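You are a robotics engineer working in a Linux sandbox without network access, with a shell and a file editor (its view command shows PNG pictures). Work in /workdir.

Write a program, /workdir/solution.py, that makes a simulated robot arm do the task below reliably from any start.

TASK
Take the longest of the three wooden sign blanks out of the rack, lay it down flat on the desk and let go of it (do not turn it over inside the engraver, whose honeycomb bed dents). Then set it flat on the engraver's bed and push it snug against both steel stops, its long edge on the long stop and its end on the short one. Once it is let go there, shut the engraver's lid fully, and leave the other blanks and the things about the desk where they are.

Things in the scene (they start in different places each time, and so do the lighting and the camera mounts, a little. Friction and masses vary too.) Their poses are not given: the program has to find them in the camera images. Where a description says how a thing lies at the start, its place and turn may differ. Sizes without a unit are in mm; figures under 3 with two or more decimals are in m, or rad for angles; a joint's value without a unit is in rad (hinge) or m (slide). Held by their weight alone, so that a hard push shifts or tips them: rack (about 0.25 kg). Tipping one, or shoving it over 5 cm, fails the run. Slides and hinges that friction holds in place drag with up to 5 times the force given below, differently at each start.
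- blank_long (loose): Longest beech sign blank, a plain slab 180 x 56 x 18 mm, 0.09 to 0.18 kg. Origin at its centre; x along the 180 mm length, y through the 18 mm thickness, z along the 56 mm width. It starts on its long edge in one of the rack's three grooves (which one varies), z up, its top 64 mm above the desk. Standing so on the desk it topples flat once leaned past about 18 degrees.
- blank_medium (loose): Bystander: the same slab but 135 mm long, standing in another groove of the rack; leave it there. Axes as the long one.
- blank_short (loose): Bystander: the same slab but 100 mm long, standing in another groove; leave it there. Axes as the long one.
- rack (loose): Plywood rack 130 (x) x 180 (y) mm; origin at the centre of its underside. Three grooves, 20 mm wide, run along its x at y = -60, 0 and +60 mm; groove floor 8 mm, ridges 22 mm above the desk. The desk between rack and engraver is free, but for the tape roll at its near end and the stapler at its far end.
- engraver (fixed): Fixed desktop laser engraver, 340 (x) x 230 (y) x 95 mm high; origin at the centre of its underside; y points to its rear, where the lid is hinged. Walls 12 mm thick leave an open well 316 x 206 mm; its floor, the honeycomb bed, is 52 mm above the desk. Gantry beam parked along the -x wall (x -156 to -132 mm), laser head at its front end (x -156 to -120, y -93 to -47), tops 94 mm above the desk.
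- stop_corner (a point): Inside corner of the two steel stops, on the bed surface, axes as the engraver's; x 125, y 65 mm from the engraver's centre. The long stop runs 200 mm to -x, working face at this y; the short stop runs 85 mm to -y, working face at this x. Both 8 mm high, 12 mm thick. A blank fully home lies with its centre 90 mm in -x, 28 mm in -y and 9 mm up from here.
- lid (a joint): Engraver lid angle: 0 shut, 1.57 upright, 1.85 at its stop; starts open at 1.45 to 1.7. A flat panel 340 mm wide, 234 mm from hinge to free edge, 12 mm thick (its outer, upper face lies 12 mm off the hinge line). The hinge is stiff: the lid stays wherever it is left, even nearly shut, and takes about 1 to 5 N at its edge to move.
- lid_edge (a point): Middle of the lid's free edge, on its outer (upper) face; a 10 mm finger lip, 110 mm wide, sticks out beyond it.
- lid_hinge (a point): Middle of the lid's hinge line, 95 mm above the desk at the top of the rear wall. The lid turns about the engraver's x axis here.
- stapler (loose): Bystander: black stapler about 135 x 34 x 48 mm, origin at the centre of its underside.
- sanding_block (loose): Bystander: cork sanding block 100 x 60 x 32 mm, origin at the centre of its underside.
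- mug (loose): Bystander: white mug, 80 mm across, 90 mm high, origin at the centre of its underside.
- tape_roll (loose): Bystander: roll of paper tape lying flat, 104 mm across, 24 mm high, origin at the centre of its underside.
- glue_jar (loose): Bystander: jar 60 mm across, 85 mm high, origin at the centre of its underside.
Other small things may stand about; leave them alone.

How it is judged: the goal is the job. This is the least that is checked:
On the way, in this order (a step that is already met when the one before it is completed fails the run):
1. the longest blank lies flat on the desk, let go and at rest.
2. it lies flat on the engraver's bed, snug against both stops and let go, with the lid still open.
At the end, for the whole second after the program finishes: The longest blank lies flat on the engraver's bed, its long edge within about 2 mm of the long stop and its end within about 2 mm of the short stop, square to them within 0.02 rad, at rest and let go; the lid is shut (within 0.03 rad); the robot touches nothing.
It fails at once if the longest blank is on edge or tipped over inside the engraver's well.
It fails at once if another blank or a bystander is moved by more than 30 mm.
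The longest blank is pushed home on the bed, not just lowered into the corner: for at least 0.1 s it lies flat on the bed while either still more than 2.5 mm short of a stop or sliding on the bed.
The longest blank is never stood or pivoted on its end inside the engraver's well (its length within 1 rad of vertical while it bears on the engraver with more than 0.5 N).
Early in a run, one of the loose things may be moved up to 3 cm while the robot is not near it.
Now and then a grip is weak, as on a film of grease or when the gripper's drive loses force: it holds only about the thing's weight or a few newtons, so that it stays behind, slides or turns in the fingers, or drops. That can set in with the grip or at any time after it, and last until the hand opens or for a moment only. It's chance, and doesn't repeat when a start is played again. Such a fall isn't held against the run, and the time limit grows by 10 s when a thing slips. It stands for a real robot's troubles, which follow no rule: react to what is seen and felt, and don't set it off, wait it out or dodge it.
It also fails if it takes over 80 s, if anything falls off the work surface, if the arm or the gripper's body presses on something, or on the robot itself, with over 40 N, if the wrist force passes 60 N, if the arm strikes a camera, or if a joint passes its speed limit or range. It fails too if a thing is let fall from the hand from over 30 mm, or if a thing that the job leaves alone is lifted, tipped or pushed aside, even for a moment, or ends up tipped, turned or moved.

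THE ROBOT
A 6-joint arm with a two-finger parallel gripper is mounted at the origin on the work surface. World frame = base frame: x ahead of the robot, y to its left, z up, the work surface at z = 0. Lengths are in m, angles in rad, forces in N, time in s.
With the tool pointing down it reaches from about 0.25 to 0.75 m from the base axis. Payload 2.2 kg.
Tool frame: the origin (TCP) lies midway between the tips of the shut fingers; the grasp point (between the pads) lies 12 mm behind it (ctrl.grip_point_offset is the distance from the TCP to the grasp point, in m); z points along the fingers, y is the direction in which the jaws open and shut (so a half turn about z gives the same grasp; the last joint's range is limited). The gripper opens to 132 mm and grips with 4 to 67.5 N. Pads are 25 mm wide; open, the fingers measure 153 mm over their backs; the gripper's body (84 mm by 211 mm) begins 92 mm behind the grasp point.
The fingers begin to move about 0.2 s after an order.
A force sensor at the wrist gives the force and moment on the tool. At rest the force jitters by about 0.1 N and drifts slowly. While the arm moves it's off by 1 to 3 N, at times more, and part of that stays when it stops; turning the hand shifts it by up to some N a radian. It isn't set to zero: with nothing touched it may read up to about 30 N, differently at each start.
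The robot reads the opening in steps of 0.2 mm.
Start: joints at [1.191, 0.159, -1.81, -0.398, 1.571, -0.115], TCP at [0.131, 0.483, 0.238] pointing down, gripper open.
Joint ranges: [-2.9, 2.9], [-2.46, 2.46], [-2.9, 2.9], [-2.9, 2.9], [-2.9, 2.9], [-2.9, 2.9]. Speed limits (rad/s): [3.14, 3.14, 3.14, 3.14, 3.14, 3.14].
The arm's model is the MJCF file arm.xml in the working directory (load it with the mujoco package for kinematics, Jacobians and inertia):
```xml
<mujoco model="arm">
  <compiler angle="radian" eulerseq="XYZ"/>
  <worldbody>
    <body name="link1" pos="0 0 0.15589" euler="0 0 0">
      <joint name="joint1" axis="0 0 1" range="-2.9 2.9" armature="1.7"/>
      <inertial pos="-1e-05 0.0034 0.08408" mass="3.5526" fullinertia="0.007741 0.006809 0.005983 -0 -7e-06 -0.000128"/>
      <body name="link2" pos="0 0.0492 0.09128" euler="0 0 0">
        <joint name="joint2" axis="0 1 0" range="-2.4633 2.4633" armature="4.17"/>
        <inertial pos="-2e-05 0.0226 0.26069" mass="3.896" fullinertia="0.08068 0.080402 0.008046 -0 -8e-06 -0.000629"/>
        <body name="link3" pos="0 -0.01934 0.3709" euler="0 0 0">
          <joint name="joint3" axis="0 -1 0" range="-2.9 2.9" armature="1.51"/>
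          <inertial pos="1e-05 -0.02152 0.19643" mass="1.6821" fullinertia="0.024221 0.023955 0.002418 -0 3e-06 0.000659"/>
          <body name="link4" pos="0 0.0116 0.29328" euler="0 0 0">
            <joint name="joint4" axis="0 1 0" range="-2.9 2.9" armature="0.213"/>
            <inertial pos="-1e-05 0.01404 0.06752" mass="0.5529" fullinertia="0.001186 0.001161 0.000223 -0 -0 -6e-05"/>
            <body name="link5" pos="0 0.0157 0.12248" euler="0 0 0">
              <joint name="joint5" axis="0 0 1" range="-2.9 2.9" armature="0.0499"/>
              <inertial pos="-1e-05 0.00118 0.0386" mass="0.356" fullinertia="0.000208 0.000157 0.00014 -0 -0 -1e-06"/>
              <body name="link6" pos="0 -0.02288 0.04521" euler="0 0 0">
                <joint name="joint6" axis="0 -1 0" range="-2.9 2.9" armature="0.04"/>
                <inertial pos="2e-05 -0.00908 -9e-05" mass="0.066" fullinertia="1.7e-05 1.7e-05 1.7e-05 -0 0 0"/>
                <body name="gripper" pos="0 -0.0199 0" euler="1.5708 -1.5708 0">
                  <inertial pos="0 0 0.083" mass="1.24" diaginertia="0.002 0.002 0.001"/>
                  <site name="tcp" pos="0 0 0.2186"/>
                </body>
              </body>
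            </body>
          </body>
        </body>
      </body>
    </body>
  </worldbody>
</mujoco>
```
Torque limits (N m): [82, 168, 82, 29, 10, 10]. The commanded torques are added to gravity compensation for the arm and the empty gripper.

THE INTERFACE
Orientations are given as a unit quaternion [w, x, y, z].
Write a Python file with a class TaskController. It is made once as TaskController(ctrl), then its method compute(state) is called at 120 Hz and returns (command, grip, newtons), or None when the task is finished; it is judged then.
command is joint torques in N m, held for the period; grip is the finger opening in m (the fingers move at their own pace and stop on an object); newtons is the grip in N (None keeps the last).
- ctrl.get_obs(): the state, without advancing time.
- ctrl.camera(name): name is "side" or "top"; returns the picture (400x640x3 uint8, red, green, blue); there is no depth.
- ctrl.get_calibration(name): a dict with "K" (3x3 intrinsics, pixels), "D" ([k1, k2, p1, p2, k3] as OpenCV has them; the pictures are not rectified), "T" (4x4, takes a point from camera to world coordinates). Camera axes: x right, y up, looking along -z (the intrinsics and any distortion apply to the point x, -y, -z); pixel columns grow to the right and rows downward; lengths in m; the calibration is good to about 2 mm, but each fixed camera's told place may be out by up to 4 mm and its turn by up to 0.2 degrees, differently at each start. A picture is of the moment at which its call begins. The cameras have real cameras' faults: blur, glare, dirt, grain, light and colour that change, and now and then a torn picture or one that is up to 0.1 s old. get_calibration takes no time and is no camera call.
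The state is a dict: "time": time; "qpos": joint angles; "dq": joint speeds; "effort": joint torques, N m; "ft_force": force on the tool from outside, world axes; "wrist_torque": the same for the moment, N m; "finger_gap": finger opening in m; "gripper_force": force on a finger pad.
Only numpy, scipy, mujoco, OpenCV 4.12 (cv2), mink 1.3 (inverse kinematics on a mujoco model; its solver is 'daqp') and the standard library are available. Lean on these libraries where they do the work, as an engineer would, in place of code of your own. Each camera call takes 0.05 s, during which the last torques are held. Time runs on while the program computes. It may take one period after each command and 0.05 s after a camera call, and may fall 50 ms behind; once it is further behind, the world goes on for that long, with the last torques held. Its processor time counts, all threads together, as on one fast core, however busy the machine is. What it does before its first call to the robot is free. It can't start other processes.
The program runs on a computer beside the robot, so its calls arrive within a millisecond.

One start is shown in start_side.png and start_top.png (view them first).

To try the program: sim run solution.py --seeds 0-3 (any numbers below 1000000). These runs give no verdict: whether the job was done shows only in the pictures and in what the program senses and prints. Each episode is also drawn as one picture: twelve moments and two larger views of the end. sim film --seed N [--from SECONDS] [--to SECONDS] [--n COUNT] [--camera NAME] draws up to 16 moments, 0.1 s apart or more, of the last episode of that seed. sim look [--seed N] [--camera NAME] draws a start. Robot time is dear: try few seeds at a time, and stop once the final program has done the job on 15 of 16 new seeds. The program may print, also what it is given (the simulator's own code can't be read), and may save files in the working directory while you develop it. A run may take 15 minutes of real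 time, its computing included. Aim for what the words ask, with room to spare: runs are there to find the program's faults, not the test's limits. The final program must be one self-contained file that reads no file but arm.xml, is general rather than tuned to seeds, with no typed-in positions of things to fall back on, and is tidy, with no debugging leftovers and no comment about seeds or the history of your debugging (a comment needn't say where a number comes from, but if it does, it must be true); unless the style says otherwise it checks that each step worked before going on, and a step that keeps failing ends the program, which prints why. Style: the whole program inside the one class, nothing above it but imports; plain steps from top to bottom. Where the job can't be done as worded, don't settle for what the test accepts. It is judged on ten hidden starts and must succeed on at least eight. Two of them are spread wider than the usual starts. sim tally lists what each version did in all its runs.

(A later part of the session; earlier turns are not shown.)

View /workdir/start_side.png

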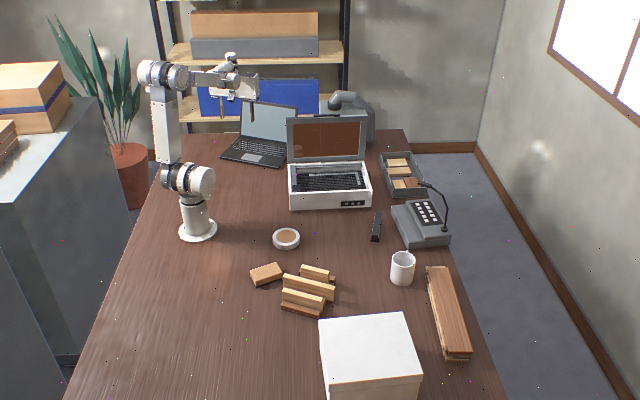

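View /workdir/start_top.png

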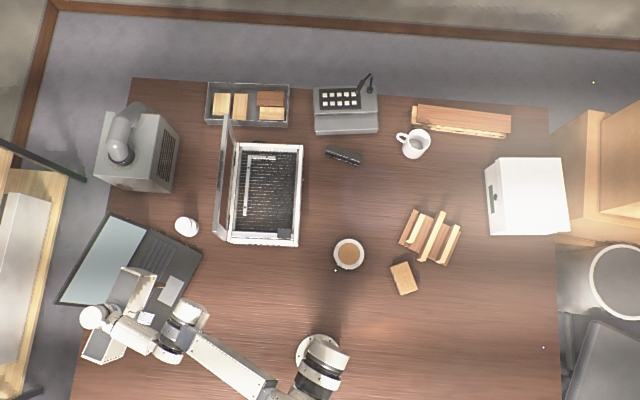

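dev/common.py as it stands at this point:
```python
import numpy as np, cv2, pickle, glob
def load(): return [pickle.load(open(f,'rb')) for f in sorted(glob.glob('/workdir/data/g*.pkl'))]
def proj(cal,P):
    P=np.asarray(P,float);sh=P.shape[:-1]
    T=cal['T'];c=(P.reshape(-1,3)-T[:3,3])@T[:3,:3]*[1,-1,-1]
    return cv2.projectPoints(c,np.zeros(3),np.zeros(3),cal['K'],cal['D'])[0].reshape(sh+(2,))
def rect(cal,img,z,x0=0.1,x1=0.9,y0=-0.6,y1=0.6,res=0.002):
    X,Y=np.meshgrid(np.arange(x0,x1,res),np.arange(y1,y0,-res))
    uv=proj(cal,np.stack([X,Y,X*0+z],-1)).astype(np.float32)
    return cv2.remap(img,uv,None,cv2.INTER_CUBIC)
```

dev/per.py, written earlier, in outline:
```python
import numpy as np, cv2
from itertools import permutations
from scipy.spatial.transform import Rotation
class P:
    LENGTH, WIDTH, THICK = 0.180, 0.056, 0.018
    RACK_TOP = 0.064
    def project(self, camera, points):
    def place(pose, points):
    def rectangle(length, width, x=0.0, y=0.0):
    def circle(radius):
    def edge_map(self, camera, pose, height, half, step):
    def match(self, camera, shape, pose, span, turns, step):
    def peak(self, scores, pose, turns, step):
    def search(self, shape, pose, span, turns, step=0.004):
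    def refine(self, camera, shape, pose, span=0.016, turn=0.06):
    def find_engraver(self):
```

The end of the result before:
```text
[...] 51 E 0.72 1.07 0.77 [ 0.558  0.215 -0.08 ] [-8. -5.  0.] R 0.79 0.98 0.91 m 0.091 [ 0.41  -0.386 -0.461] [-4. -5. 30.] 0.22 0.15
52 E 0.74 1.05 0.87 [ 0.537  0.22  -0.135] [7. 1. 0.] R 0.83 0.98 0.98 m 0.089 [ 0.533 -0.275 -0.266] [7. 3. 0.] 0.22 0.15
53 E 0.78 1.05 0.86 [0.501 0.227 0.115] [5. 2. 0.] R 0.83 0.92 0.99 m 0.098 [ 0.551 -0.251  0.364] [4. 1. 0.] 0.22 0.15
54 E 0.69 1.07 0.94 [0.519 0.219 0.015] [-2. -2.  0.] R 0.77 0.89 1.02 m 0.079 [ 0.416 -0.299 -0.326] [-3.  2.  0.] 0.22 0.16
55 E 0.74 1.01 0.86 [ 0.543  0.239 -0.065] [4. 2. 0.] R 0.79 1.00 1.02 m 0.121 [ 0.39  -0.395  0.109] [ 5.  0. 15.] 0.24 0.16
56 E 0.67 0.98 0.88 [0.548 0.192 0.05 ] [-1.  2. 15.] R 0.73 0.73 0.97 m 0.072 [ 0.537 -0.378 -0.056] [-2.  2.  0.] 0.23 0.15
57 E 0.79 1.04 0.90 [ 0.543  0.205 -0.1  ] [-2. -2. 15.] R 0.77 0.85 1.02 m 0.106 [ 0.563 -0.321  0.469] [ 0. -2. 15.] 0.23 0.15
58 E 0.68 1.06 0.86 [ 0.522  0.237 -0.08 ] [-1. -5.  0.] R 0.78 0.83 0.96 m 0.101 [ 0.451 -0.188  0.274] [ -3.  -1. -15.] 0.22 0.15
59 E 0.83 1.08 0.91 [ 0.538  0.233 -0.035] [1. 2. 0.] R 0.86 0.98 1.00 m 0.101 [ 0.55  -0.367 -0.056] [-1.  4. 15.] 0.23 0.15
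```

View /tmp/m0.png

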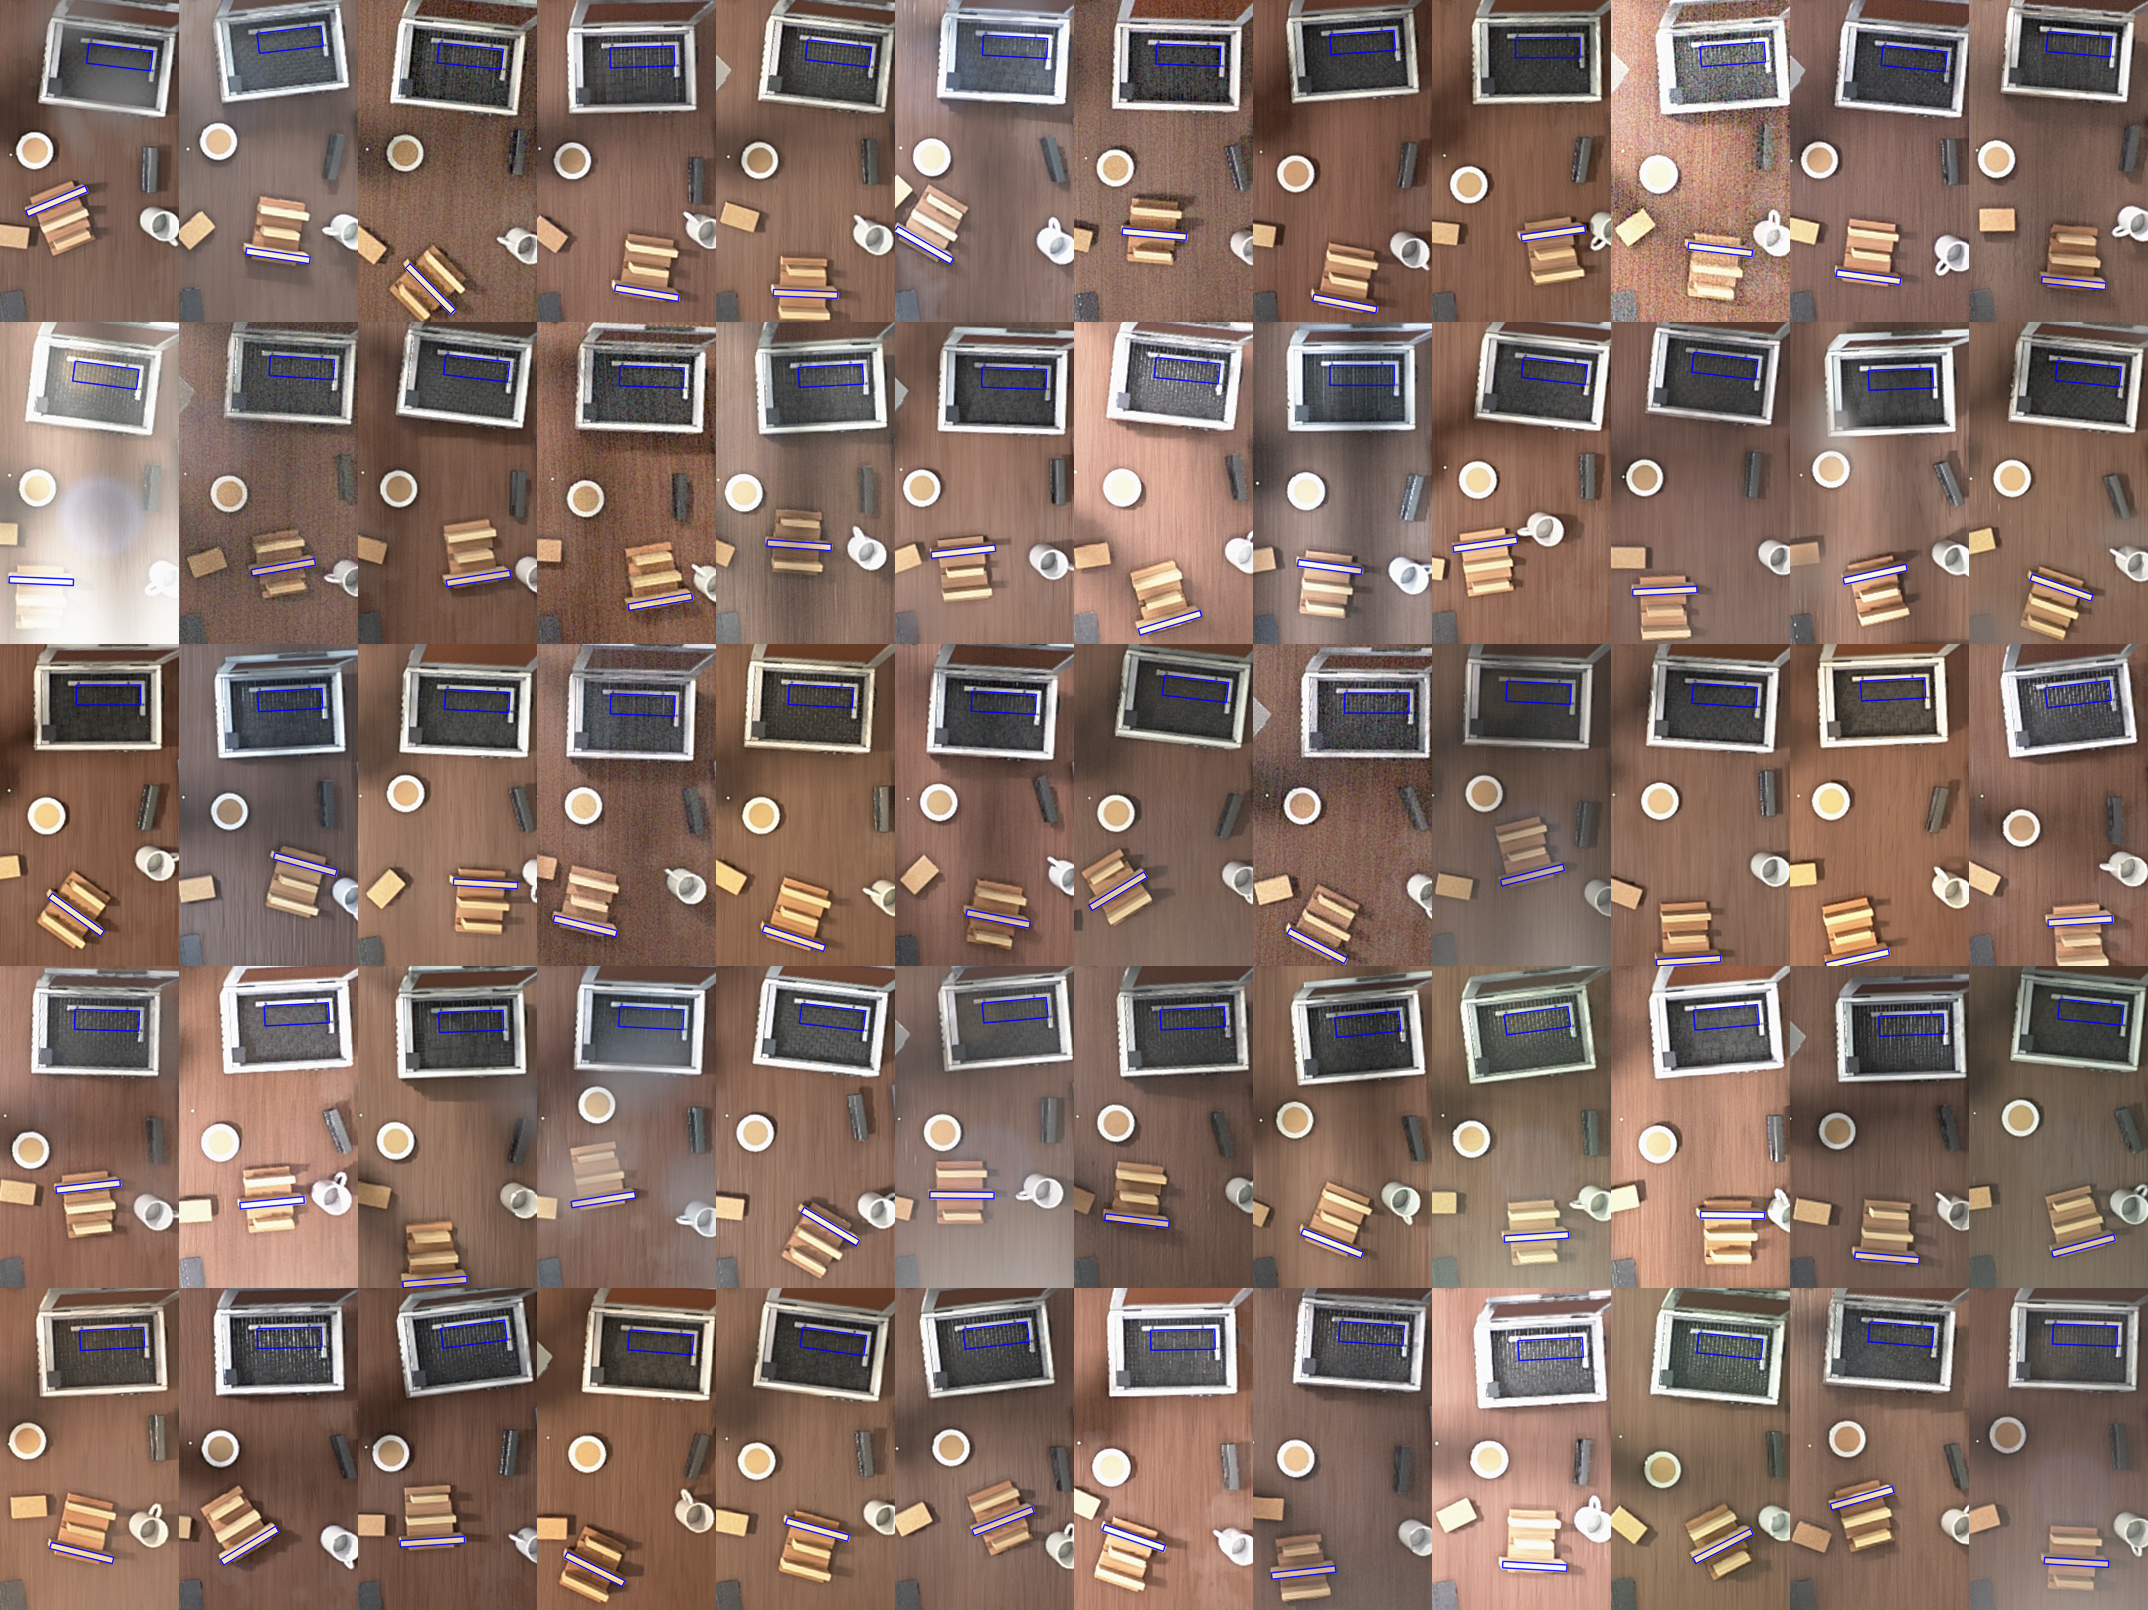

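```bash
cd /workdir/dev; cat > t2.py <<'E'
from common import *
from per import P
import mujoco
np.set_printoptions(precision=3,suppress=True,linewidth=200)
D=load()
m=mujoco.MjModel.from_xml_path('../arm.xml');dd=mujoco.MjData(m);dd.qpos[:]=D[0]['st']['qpos'];mujoco.mj_forward(m,dd);print(dd.site_xmat.reshape(3,3),dd.site_xpos,dd.xpos)
A=[]
for i,d in enumerate(D):
    p=P();p.calibration={c:d[c+'_cal'] for c in('top','side')}
    p.pictures={c:np.float32(np.median(d[c],0)@[0.2,0.5,0.3]) for c in('top','side')}
    s,(e,st),_=p.find_engraver()
    best=[]
    for a in np.arange(1.25,1.9,0.015):
        y=0.115-0.234*np.cos(a)+0.006*np.sin(a)
        best.append((p.match('top',[(0.095+0.234*np.sin(a),1,[p.rectangle(.11,.012,x,y) for x in(-.115,.115)])],e,0,[0.],0.002).max(),a))
    W=np.array([.5,0,0])
    tape=p.search([(0.024,1,[p.circle(.052),p.circle(.038)])],W,.4,[0.])
    mug=p.search([(0.09,1,[p.circle(.04),p.circle(.034)])],W,.4,[0.])
    stp=p.search([(0.024,-1,[p.rectangle(.14,.04)])],np.append(p.place(e,[0,-.27]),0),.25,np.arange(0,np.pi,.15))
    print(i,np.array(max(best)),*[np.append(*t) for t in (tape,mug,stp)])
d=D[4]
cv2.imwrite('/tmp/a.png',np.vstack([cv2.resize(d[c][0][...,::-1],None,fx=2.5,fy=2.5,interpolation=cv2.INTER_CUBIC) for c in('top','side')]))
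E
python3 t2.py
```

View /tmp/a.png

```text
[[ 0.262  0.965 -0.001]
 [ 0.965 -0.262 -0.002]
 [-0.002 -0.    -1.   ]] [[0.131 0.482 0.238]] [[ 0.     0.     0.   ]
 [ 0.     0.     0.156]
 [-0.046  0.018  0.247]
 [-0.006  0.066  0.613]
 [ 0.083  0.321  0.499]
 [ 0.114  0.441  0.499]
 [ 0.131  0.483  0.476]
 [ 0.131  0.483  0.456]]
0 [0.799 1.535] [ 0.348 -0.02   0.     0.898] [ 0.7   -0.228  0.     0.531] [ 0.436 -0.191  0.45   0.691]
1 [0.964 1.595] [0.364 0.004 0.    0.982] [ 0.732 -0.252  0.     0.573] [ 0.676 -0.031  1.35   0.467]
2 [0.761 1.595] [ 0.384 -0.028  0.     0.97 ] [ 0.72  -0.288  0.     0.586] [ 0.685 -0.018  1.5    0.497]
3 [0.753 1.61 ] [ 0.352 -0.052  0.     0.994] [ 0.724 -0.248  0.     0.61 ] [ 0.59  -0.282  3.     0.679]
4 [0.819 1.49 ] [ 0.376 -0.048  0.     0.976] [ 0.692 -0.264  0.     0.597] [0.549 0.087 3.    0.465]
5 [0.831 1.64 ] [ 0.356 -0.04   0.     0.692] [ 0.704 -0.288  0.     0.488] [0.471 0.105 3.    0.59 ]
6 [0.571 1.67 ] [ 0.368 -0.072  0.     0.966] [ 0.744 -0.292  0.     0.568] [ 0.487 -0.231  3.     0.66 ]
7 [0.764 1.625] [ 0.372 -0.088  0.     0.927] [ 0.688 -0.3    0.     0.582] [ 0.736 -0.058  1.35   0.539]
8 [0.691 1.595] [ 0.356 -0.12   0.     0.878] [ 0.752 -0.24   0.     0.548] [ 0.598 -0.231  0.15   0.654]
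9 [0.826 1.61 ] [ 0.388 -0.092  0.     0.718] [ 0.708 -0.268  0.     0.514] [ 0.536 -0.272  3.     0.61 ]
10 [0.802 1.64 ] [ 0.332 -0.048  0.     0.949] [ 0.712 -0.308  0.     0.593] [ 0.491 -0.297  3.     0.688]
11 [0.824 1.535] [ 0.328 -0.048  0.     0.958] [ 0.724 -0.224  0.     0.575] [ 0.536 -0.249  0.     0.548]
12 [0.895 1.535] [ 0.356 -0.068  0.     0.83 ] [ 0.728 -0.32   0.     0.444] [0.482 0.088 3.    0.483]
13 [0.797 1.565] [ 0.392 -0.084  0.     0.959] [ 0.736 -0.316  0.     0.629] [ 0.554 -0.263  0.15   0.738]
14 [0.78 1.55] [ 0.368 -0.068  0.     0.997] [ 0.748 -0.308  0.     0.622] [ 0.595 -0.233  0.15   0.711]
15 [0.839 1.475] [ 0.388 -0.096  0.     0.95 ] [ 0.748 -0.332  0.     0.581] [ 0.616 -0.298  0.15   0.64 ]
16 [0.881 1.64 ] [ 0.328 -0.08   0.     0.907] [ 0.672 -0.244  0.     0.612] [ 0.471 -0.202  0.     0.577]
17 [0.803 1.475] [ 0.328 -0.068  0.     0.934] [ 0.68  -0.272  0.     0.604] [ 0.756 -0.038  1.65   0.7  ]
18 [0.724 1.46 ] [ 0.388 -0.064  0.     0.693] [ 0.732 -0.252  0.     0.491] [0.472 0.103 3.    0.671]
19 [0.797 1.505] [ 0.4   -0.076  0.     0.824] [ 0.684 -0.308  0.     0.504] [ 0.479 -0.267  3.     0.678]
20 [0.811 1.49 ] [ 0.38  -0.044  0.     0.923] [ 0.568 -0.18   0.     0.596] [ 0.417 -0.261  0.15   0.607]
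21 [0.759 1.655] [ 0.344 -0.036  0.     0.963] [ 0.72  -0.26   0.     0.562] [ 0.693 -0.035  1.5    0.473]
22 [0.728 1.445] [ 0.368 -0.012  0.     0.904] [ 0.704 -0.26   0.     0.55 ] [ 0.507 -0.279  0.15   0.631]
23 [0.723 1.475] [ 0.372 -0.04   0.     0.872] [ 0.716 -0.276  0.     0.585] [ 0.761 -0.058  1.65   0.512]
24 [0.82  1.505] [ 0.384 -0.088  0.     0.817] [ 0.684 -0.216  0.     0.475] [0.606 0.087 0.    0.509]
25 [0.885 1.475] [ 0.396 -0.072  0.     0.932] [ 0.736 -0.308  0.     0.494] [ 0.628 -0.26   2.85   0.711]
26 [0.728 1.7  ] [ 0.388 -0.02   0.     0.91 ] [ 0.772 -0.252  0.     0.496] [ 0.616 -0.251  0.     0.646]
27 [0.899 1.61 ] [ 0.384 -0.056  0.     0.874] [ 0.668 -0.276  0.     0.624] [ 0.415 -0.311  2.85   0.646]
28 [0.589 1.61 ] [ 0.38  -0.08   0.     0.896] [ 0.74  -0.312  0.     0.576] [ 0.496 -0.286  2.85   0.577]
29 [0.893 1.595] [ 0.376 -0.044  0.     0.964] [ 0.736 -0.252  0.     0.577] [ 0.563 -0.288  3.     0.565]
30 [0.698 1.685] [ 0.372 -0.076  0.     0.903] [ 0.72  -0.256  0.     0.54 ] [ 0.739 -0.077  1.2    0.478]
31 [0.764 1.55 ] [ 0.392 -0.056  0.     0.85 ] [ 0.74  -0.296  0.     0.481] [ 0.769 -0.075  1.65   0.484]
32 [0.789 1.625] [ 0.4   -0.02   0.     0.951] [ 0.732 -0.312  0.     0.614] [ 0.533 -0.16   0.3    0.629]
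33 [0.776 1.64 ] [ 0.392 -0.04   0.     0.9  ] [ 0.696 -0.228  0.     0.592] [0.336 0.201 1.5   0.527]
34 [0.78  1.595] [ 0.368 -0.04   0.     0.869] [ 0.704 -0.288  0.     0.553] [ 0.714 -0.054  1.35   0.533]
35 [0.99  1.655] [ 0.4   -0.12   0.     0.986] [ 0.696 -0.228  0.     0.595] [0.339 0.148 1.65  0.492]
36 [0.921 1.49 ] [ 0.336 -0.12   0.     0.93 ] [ 0.68  -0.288  0.     0.602] [ 0.516 -0.252  0.15   0.751]
37 [0.585 1.55 ] [ 0.368 -0.096  0.     0.759] [ 0.676 -0.248  0.     0.479] [ 0.515 -0.179  0.15   0.701]
38 [0.886 1.58 ] [ 0.356 -0.092  0.     0.924] [ 0.704 -0.256  0.     0.584] [0.445 0.07  0.    0.575]
39 [0.816 1.595] [0.424 0.012 0.    0.947] [ 0.72  -0.308  0.     0.658] [ 0.431 -0.17   0.15   0.619]
40 [0.517 1.565] [ 0.364 -0.068  0.     0.918] [ 0.704 -0.284  0.     0.53 ] [0.753 0.205 1.5   0.623]
41 [0.84  1.505] [ 0.388 -0.068  0.     0.916] [ 0.664 -0.228  0.     0.599] [0.776 0.217 1.65  0.641]
42 [0.928 1.655] [ 0.372 -0.04   0.     0.943] [ 0.732 -0.24   0.     0.577] [ 0.449 -0.23   3.     0.71 ]
43 [0.879 1.475] [ 0.368 -0.032  0.     0.959] [ 0.664 -0.252  0.     0.602] [ 0.522 -0.307  2.7    0.552]
44 [0.855 1.535] [ 0.364 -0.088  0.     0.921] [ 0.716 -0.264  0.     0.609] [0.325 0.179 1.65  0.476]
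45 [0.633 1.625] [ 0.384 -0.1    0.     0.744] [ 0.748 -0.296  0.     0.495] [ 0.763 -0.06   1.65   0.714]
46 [0.666 1.49 ] [ 0.384 -0.064  0.     0.973] [ 0.72  -0.288  0.     0.557] [ 0.544 -0.276  3.     0.535]
47 [0.813 1.685] [ 0.396 -0.028  0.     0.859] [ 0.7   -0.272  0.     0.566] [ 0.548 -0.242  0.3    0.57 ]
48 [0.642 1.52 ] [ 0.328 -0.028  0.     0.958] [ 0.664 -0.276  0.     0.589] [ 0.507 -0.262  2.85   0.651]
49 [0.819 1.52 ] [ 0.368 -0.052  0.     0.989] [ 0.704 -0.316  0.     0.558] [0.489 0.086 0.    0.599]
50 [0.794 1.445] [ 0.344 -0.064  0.     0.974] [ 0.748 -0.32   0.     0.576] [ 0.466 -0.229  0.     0.636]
51 [0.501 1.61 ] [ 0.392 -0.068  0.     0.846] [ 0.692 -0.236  0.     0.563] [0.772 0.182 1.5   0.487]
52 [0.595 1.685] [ 0.368 -0.088  0.     0.901] [ 0.72  -0.24   0.     0.559] [ 0.557 -0.26   2.85   0.683]
53 [0.854 1.58 ] [ 0.412 -0.048  0.     0.964] [ 0.728 -0.336  0.     0.583] [ 0.56  -0.225  0.3    0.626]
54 [0.781 1.655] [ 0.356 -0.104  0.     0.778] [ 0.712 -0.324  0.     0.526] [ 0.739 -0.103  1.65   0.654]
55 [0.803 1.655] [ 0.372 -0.08   0.     0.909] [ 0.712 -0.3    0.     0.546] [0.498 0.109 0.    0.612]
56 [0.794 1.55 ] [ 0.416 -0.084  0.     0.83 ] [ 0.708 -0.26   0.     0.457] [ 0.549 -0.234  0.     0.665]
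57 [0.792 1.55 ] [ 0.4   -0.112  0.     0.948] [ 0.72  -0.256  0.     0.54 ] [ 0.568 -0.299  0.45   0.643]
58 [0.845 1.565] [ 0.416 -0.024  0.     0.969] [ 0.732 -0.268  0.     0.609] [ 0.472 -0.22   0.3    0.676]
59 [0.648 1.52 ] [ 0.36  -0.012  0.     0.976] [ 0.712 -0.276  0.     0.558] [ 0.752 -0.     1.65   0.466]
```

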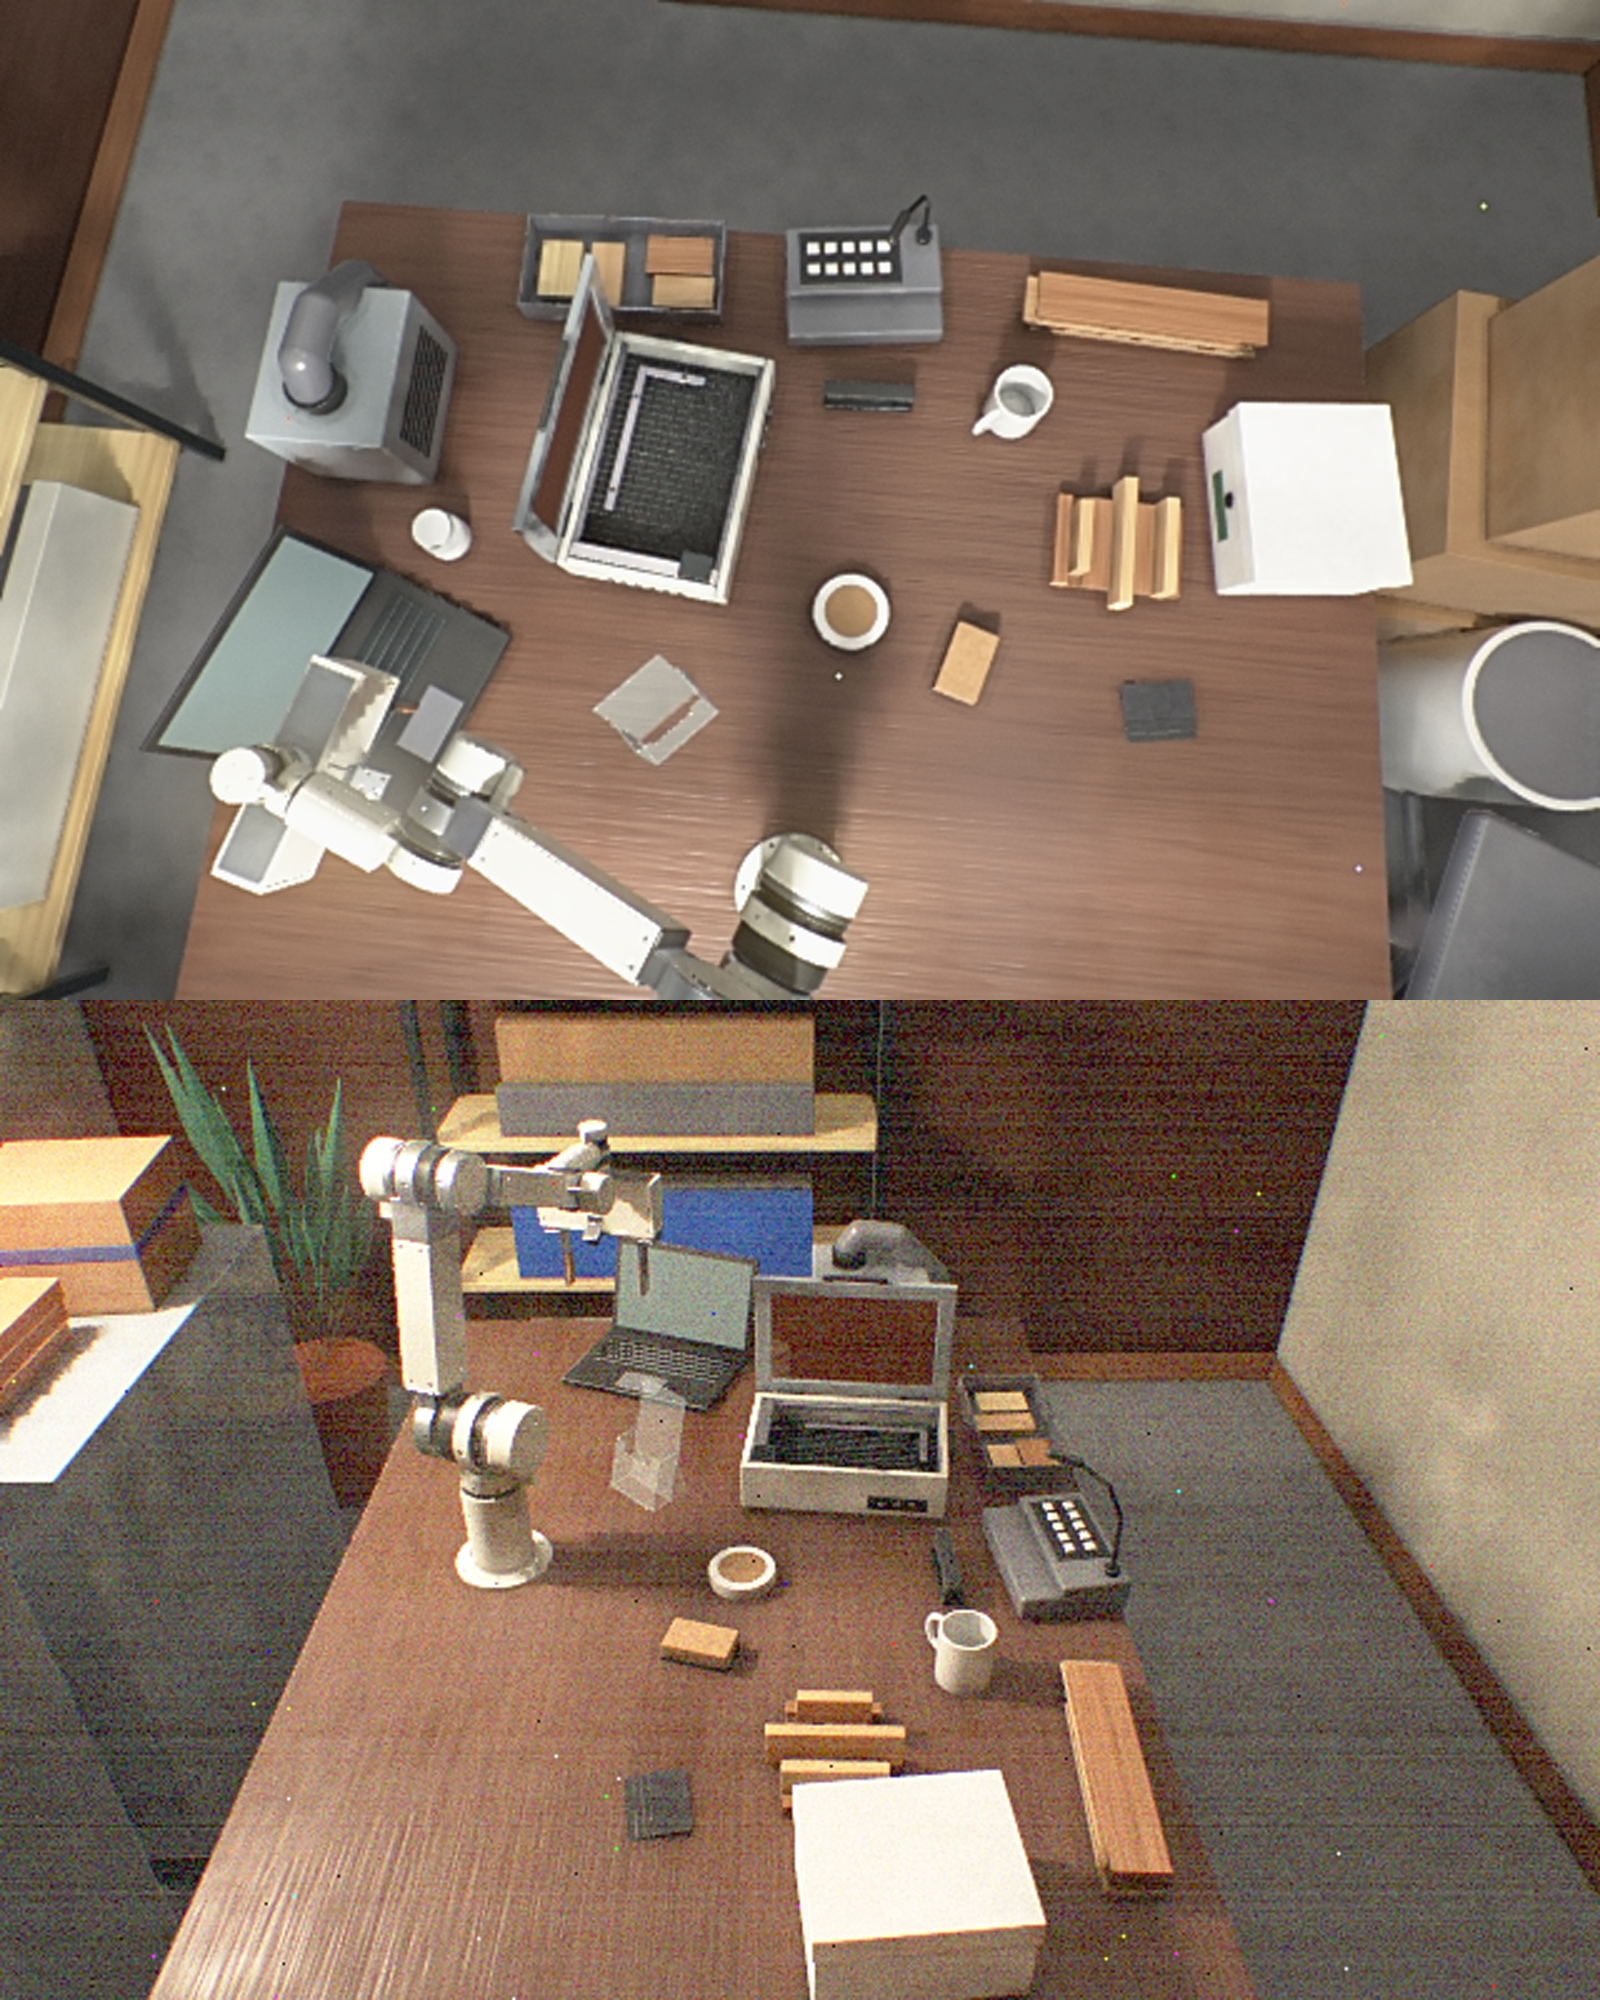

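```bash
cd /workdir/dev; cat > t3.py <<'E'
from common import *
from per import P
from scipy.optimize import least_squares
np.set_printoptions(precision=3,suppress=True,linewidth=200)
D=load();d=D[4]
def tri(a,b):
    a=np.array(a)/2.5;b=(np.array(b)-[0,1000])/2.5
    r=least_squares(lambda x:np.r_[proj(d['top_cal'],x)-a,proj(d['side_cal'],x)-b],[.5,0,.1]);return r.x,r.cost
print('box',tri((1237,403),(1002,1771)),tri((1253,594),(792,1785)))
print('stand',tri((659,655),(684,1398)),tri((594,711),(640,1385)))
print('extr',tri((410,291),(930,1262)),tri((307,375),(850,1235)))
print('laptop',tri((278,527),(757,1260)))
out=[]
for i,d in enumerate(D):
    p=P();p.calibration={c:d[c+'_cal'] for c in('top','side')}
    p.pictures={c:np.float32(np.median(d[c],0)@[0.2,0.5,0.3]) for c in('top','side')}
    s,(e,st),_=p.find_engraver()
    for c in ('top','side'):
        f=np.uint8(np.clip(cv2.blur(np.median(d[c],0)@[1,-0.3,-0.3],(3,3)),0,255))
        p.pictures[c]=np.float32(np.minimum(f,cv2.medianBlur(f,41)))
    stp=p.search([(0.024,-1,[p.rectangle(.14,.042)])],np.append(p.place(e,[0,-.27]),0),.25,np.arange(0,np.pi,.15))
    print(i,np.append(*stp))
    im=rect(d['top_cal'],d['top'][0],0.024,0.4,0.9,-0.3,0.2,res=0.0028)[...,::-1].copy()
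    q=p.place(stp[0],p.rectangle(.14,.042));q=np.c_[q[:,0]-0.4,0.2-q[:,1]]/0.0028
    cv2.polylines(im,[np.int32(q*16)],True,(0,255,0),1,cv2.LINE_AA,4);out.append(im)
cv2.imwrite('/tmp/m0.png',np.vstack([np.hstack(out[i*10:i*10+10]) for i in range(6)]))
E
python3 t3.py
```

View /tmp/m0.png

```text
box (array([ 0.692, -0.549,  0.127]), np.float64(0.9953737094676249)) (array([ 0.439, -0.566,  0.126]), np.float64(9.755370036718782))
stand (array([0.282, 0.185, 0.188]), np.float64(0.02750941208826313)) (array([0.206, 0.259, 0.168]), np.float64(1.1498211275281829))
extr (array([0.708, 0.543, 0.251]), np.float64(5.5610562801140695)) (array([0.575, 0.641, 0.267]), np.float64(0.002297638716597603))
laptop (array([0.397, 0.676, 0.198]), np.float64(0.0012988359076620756))
0 [ 0.684 -0.075  1.65   0.486]
1 [ 0.696 -0.043  1.35   0.579]
2 [ 0.709 -0.03   1.5    0.671]
3 [ 0.71  -0.11   1.65   0.658]
4 [ 0.693 -0.053  1.65   0.741]
5 [ 0.707 -0.051  1.8    0.728]
6 [ 0.723 -0.071  1.8    0.672]
7 [ 0.696 -0.066  1.5    0.569]
8 [ 0.682 -0.051  1.5    0.64 ]
9 [ 0.692 -0.012  1.5    0.704]
10 [ 0.715 -0.057  1.65   0.621]
11 [ 0.712 -0.021  1.5    0.604]
12 [ 0.686 -0.068  1.5    0.663]
13 [ 0.73  -0.043  1.65   0.712]
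14 [ 0.711 -0.089  1.65   0.684]
15 [ 0.66  -0.094  1.5    0.706]
16 [ 0.683 -0.074  1.65   0.694]
17 [ 0.72  -0.05   1.65   0.596]
18 [ 0.72  -0.037  1.8    0.741]
19 [ 0.711 -0.095  1.35   0.514]
20 [ 0.701 -0.033  1.65   0.621]
21 [ 0.657 -0.031  1.5    0.665]
22 [ 0.711 -0.051  1.95   0.599]
23 [ 0.681 -0.094  1.95   0.617]
24 [ 0.702 -0.061  1.35   0.559]
25 [ 0.672 -0.052  1.65   0.752]
26 [ 0.724 -0.067  1.8    0.691]
27 [ 0.703 -0.071  1.8    0.688]
28 [0.648 0.194 1.5   0.394]
29 [ 0.683 -0.036  1.8    0.754]
30 [ 0.699 -0.085  1.2    0.604]
31 [ 0.717 -0.063  1.95   0.47 ]
32 [ 0.689 -0.112  1.5    0.629]
33 [ 0.704 -0.019  1.65   0.632]
34 [ 0.674 -0.066  1.35   0.559]
35 [ 0.667 -0.092  1.65   0.67 ]
36 [ 0.696 -0.092  1.65   0.815]
37 [ 0.711 -0.059  1.95   0.581]
38 [ 0.717 -0.094  1.35   0.655]
39 [ 0.711 -0.062  1.65   0.606]
40 [ 0.661 -0.023  1.65   0.592]
41 [ 0.696 -0.035  1.5    0.562]
42 [ 0.677 -0.074  1.8    0.725]
43 [ 0.714 -0.083  1.8    0.75 ]
44 [ 0.709 -0.073  1.65   0.673]
45 [ 0.727 -0.084  1.65   0.731]
46 [ 0.704 -0.056  1.8    0.762]
47 [ 0.712 -0.062  1.95   0.627]
48 [ 0.707 -0.018  1.65   0.629]
49 [ 0.725 -0.078  1.8    0.629]
50 [ 0.686 -0.065  1.5    0.641]
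51 [ 0.708 -0.07   1.35   0.598]
52 [ 0.681 -0.064  1.65   0.697]
53 [ 0.728 -0.113  1.65   0.633]
54 [ 0.703 -0.103  1.65   0.686]
55 [ 0.678 -0.115  1.5    0.69 ]
56 [ 0.685 -0.09   1.5    0.726]
57 [ 0.724 -0.071  1.65   0.773]
58 [ 0.732 -0.1    1.8    0.68 ]
59 [ 0.684 -0.048  1.65   0.763]
```

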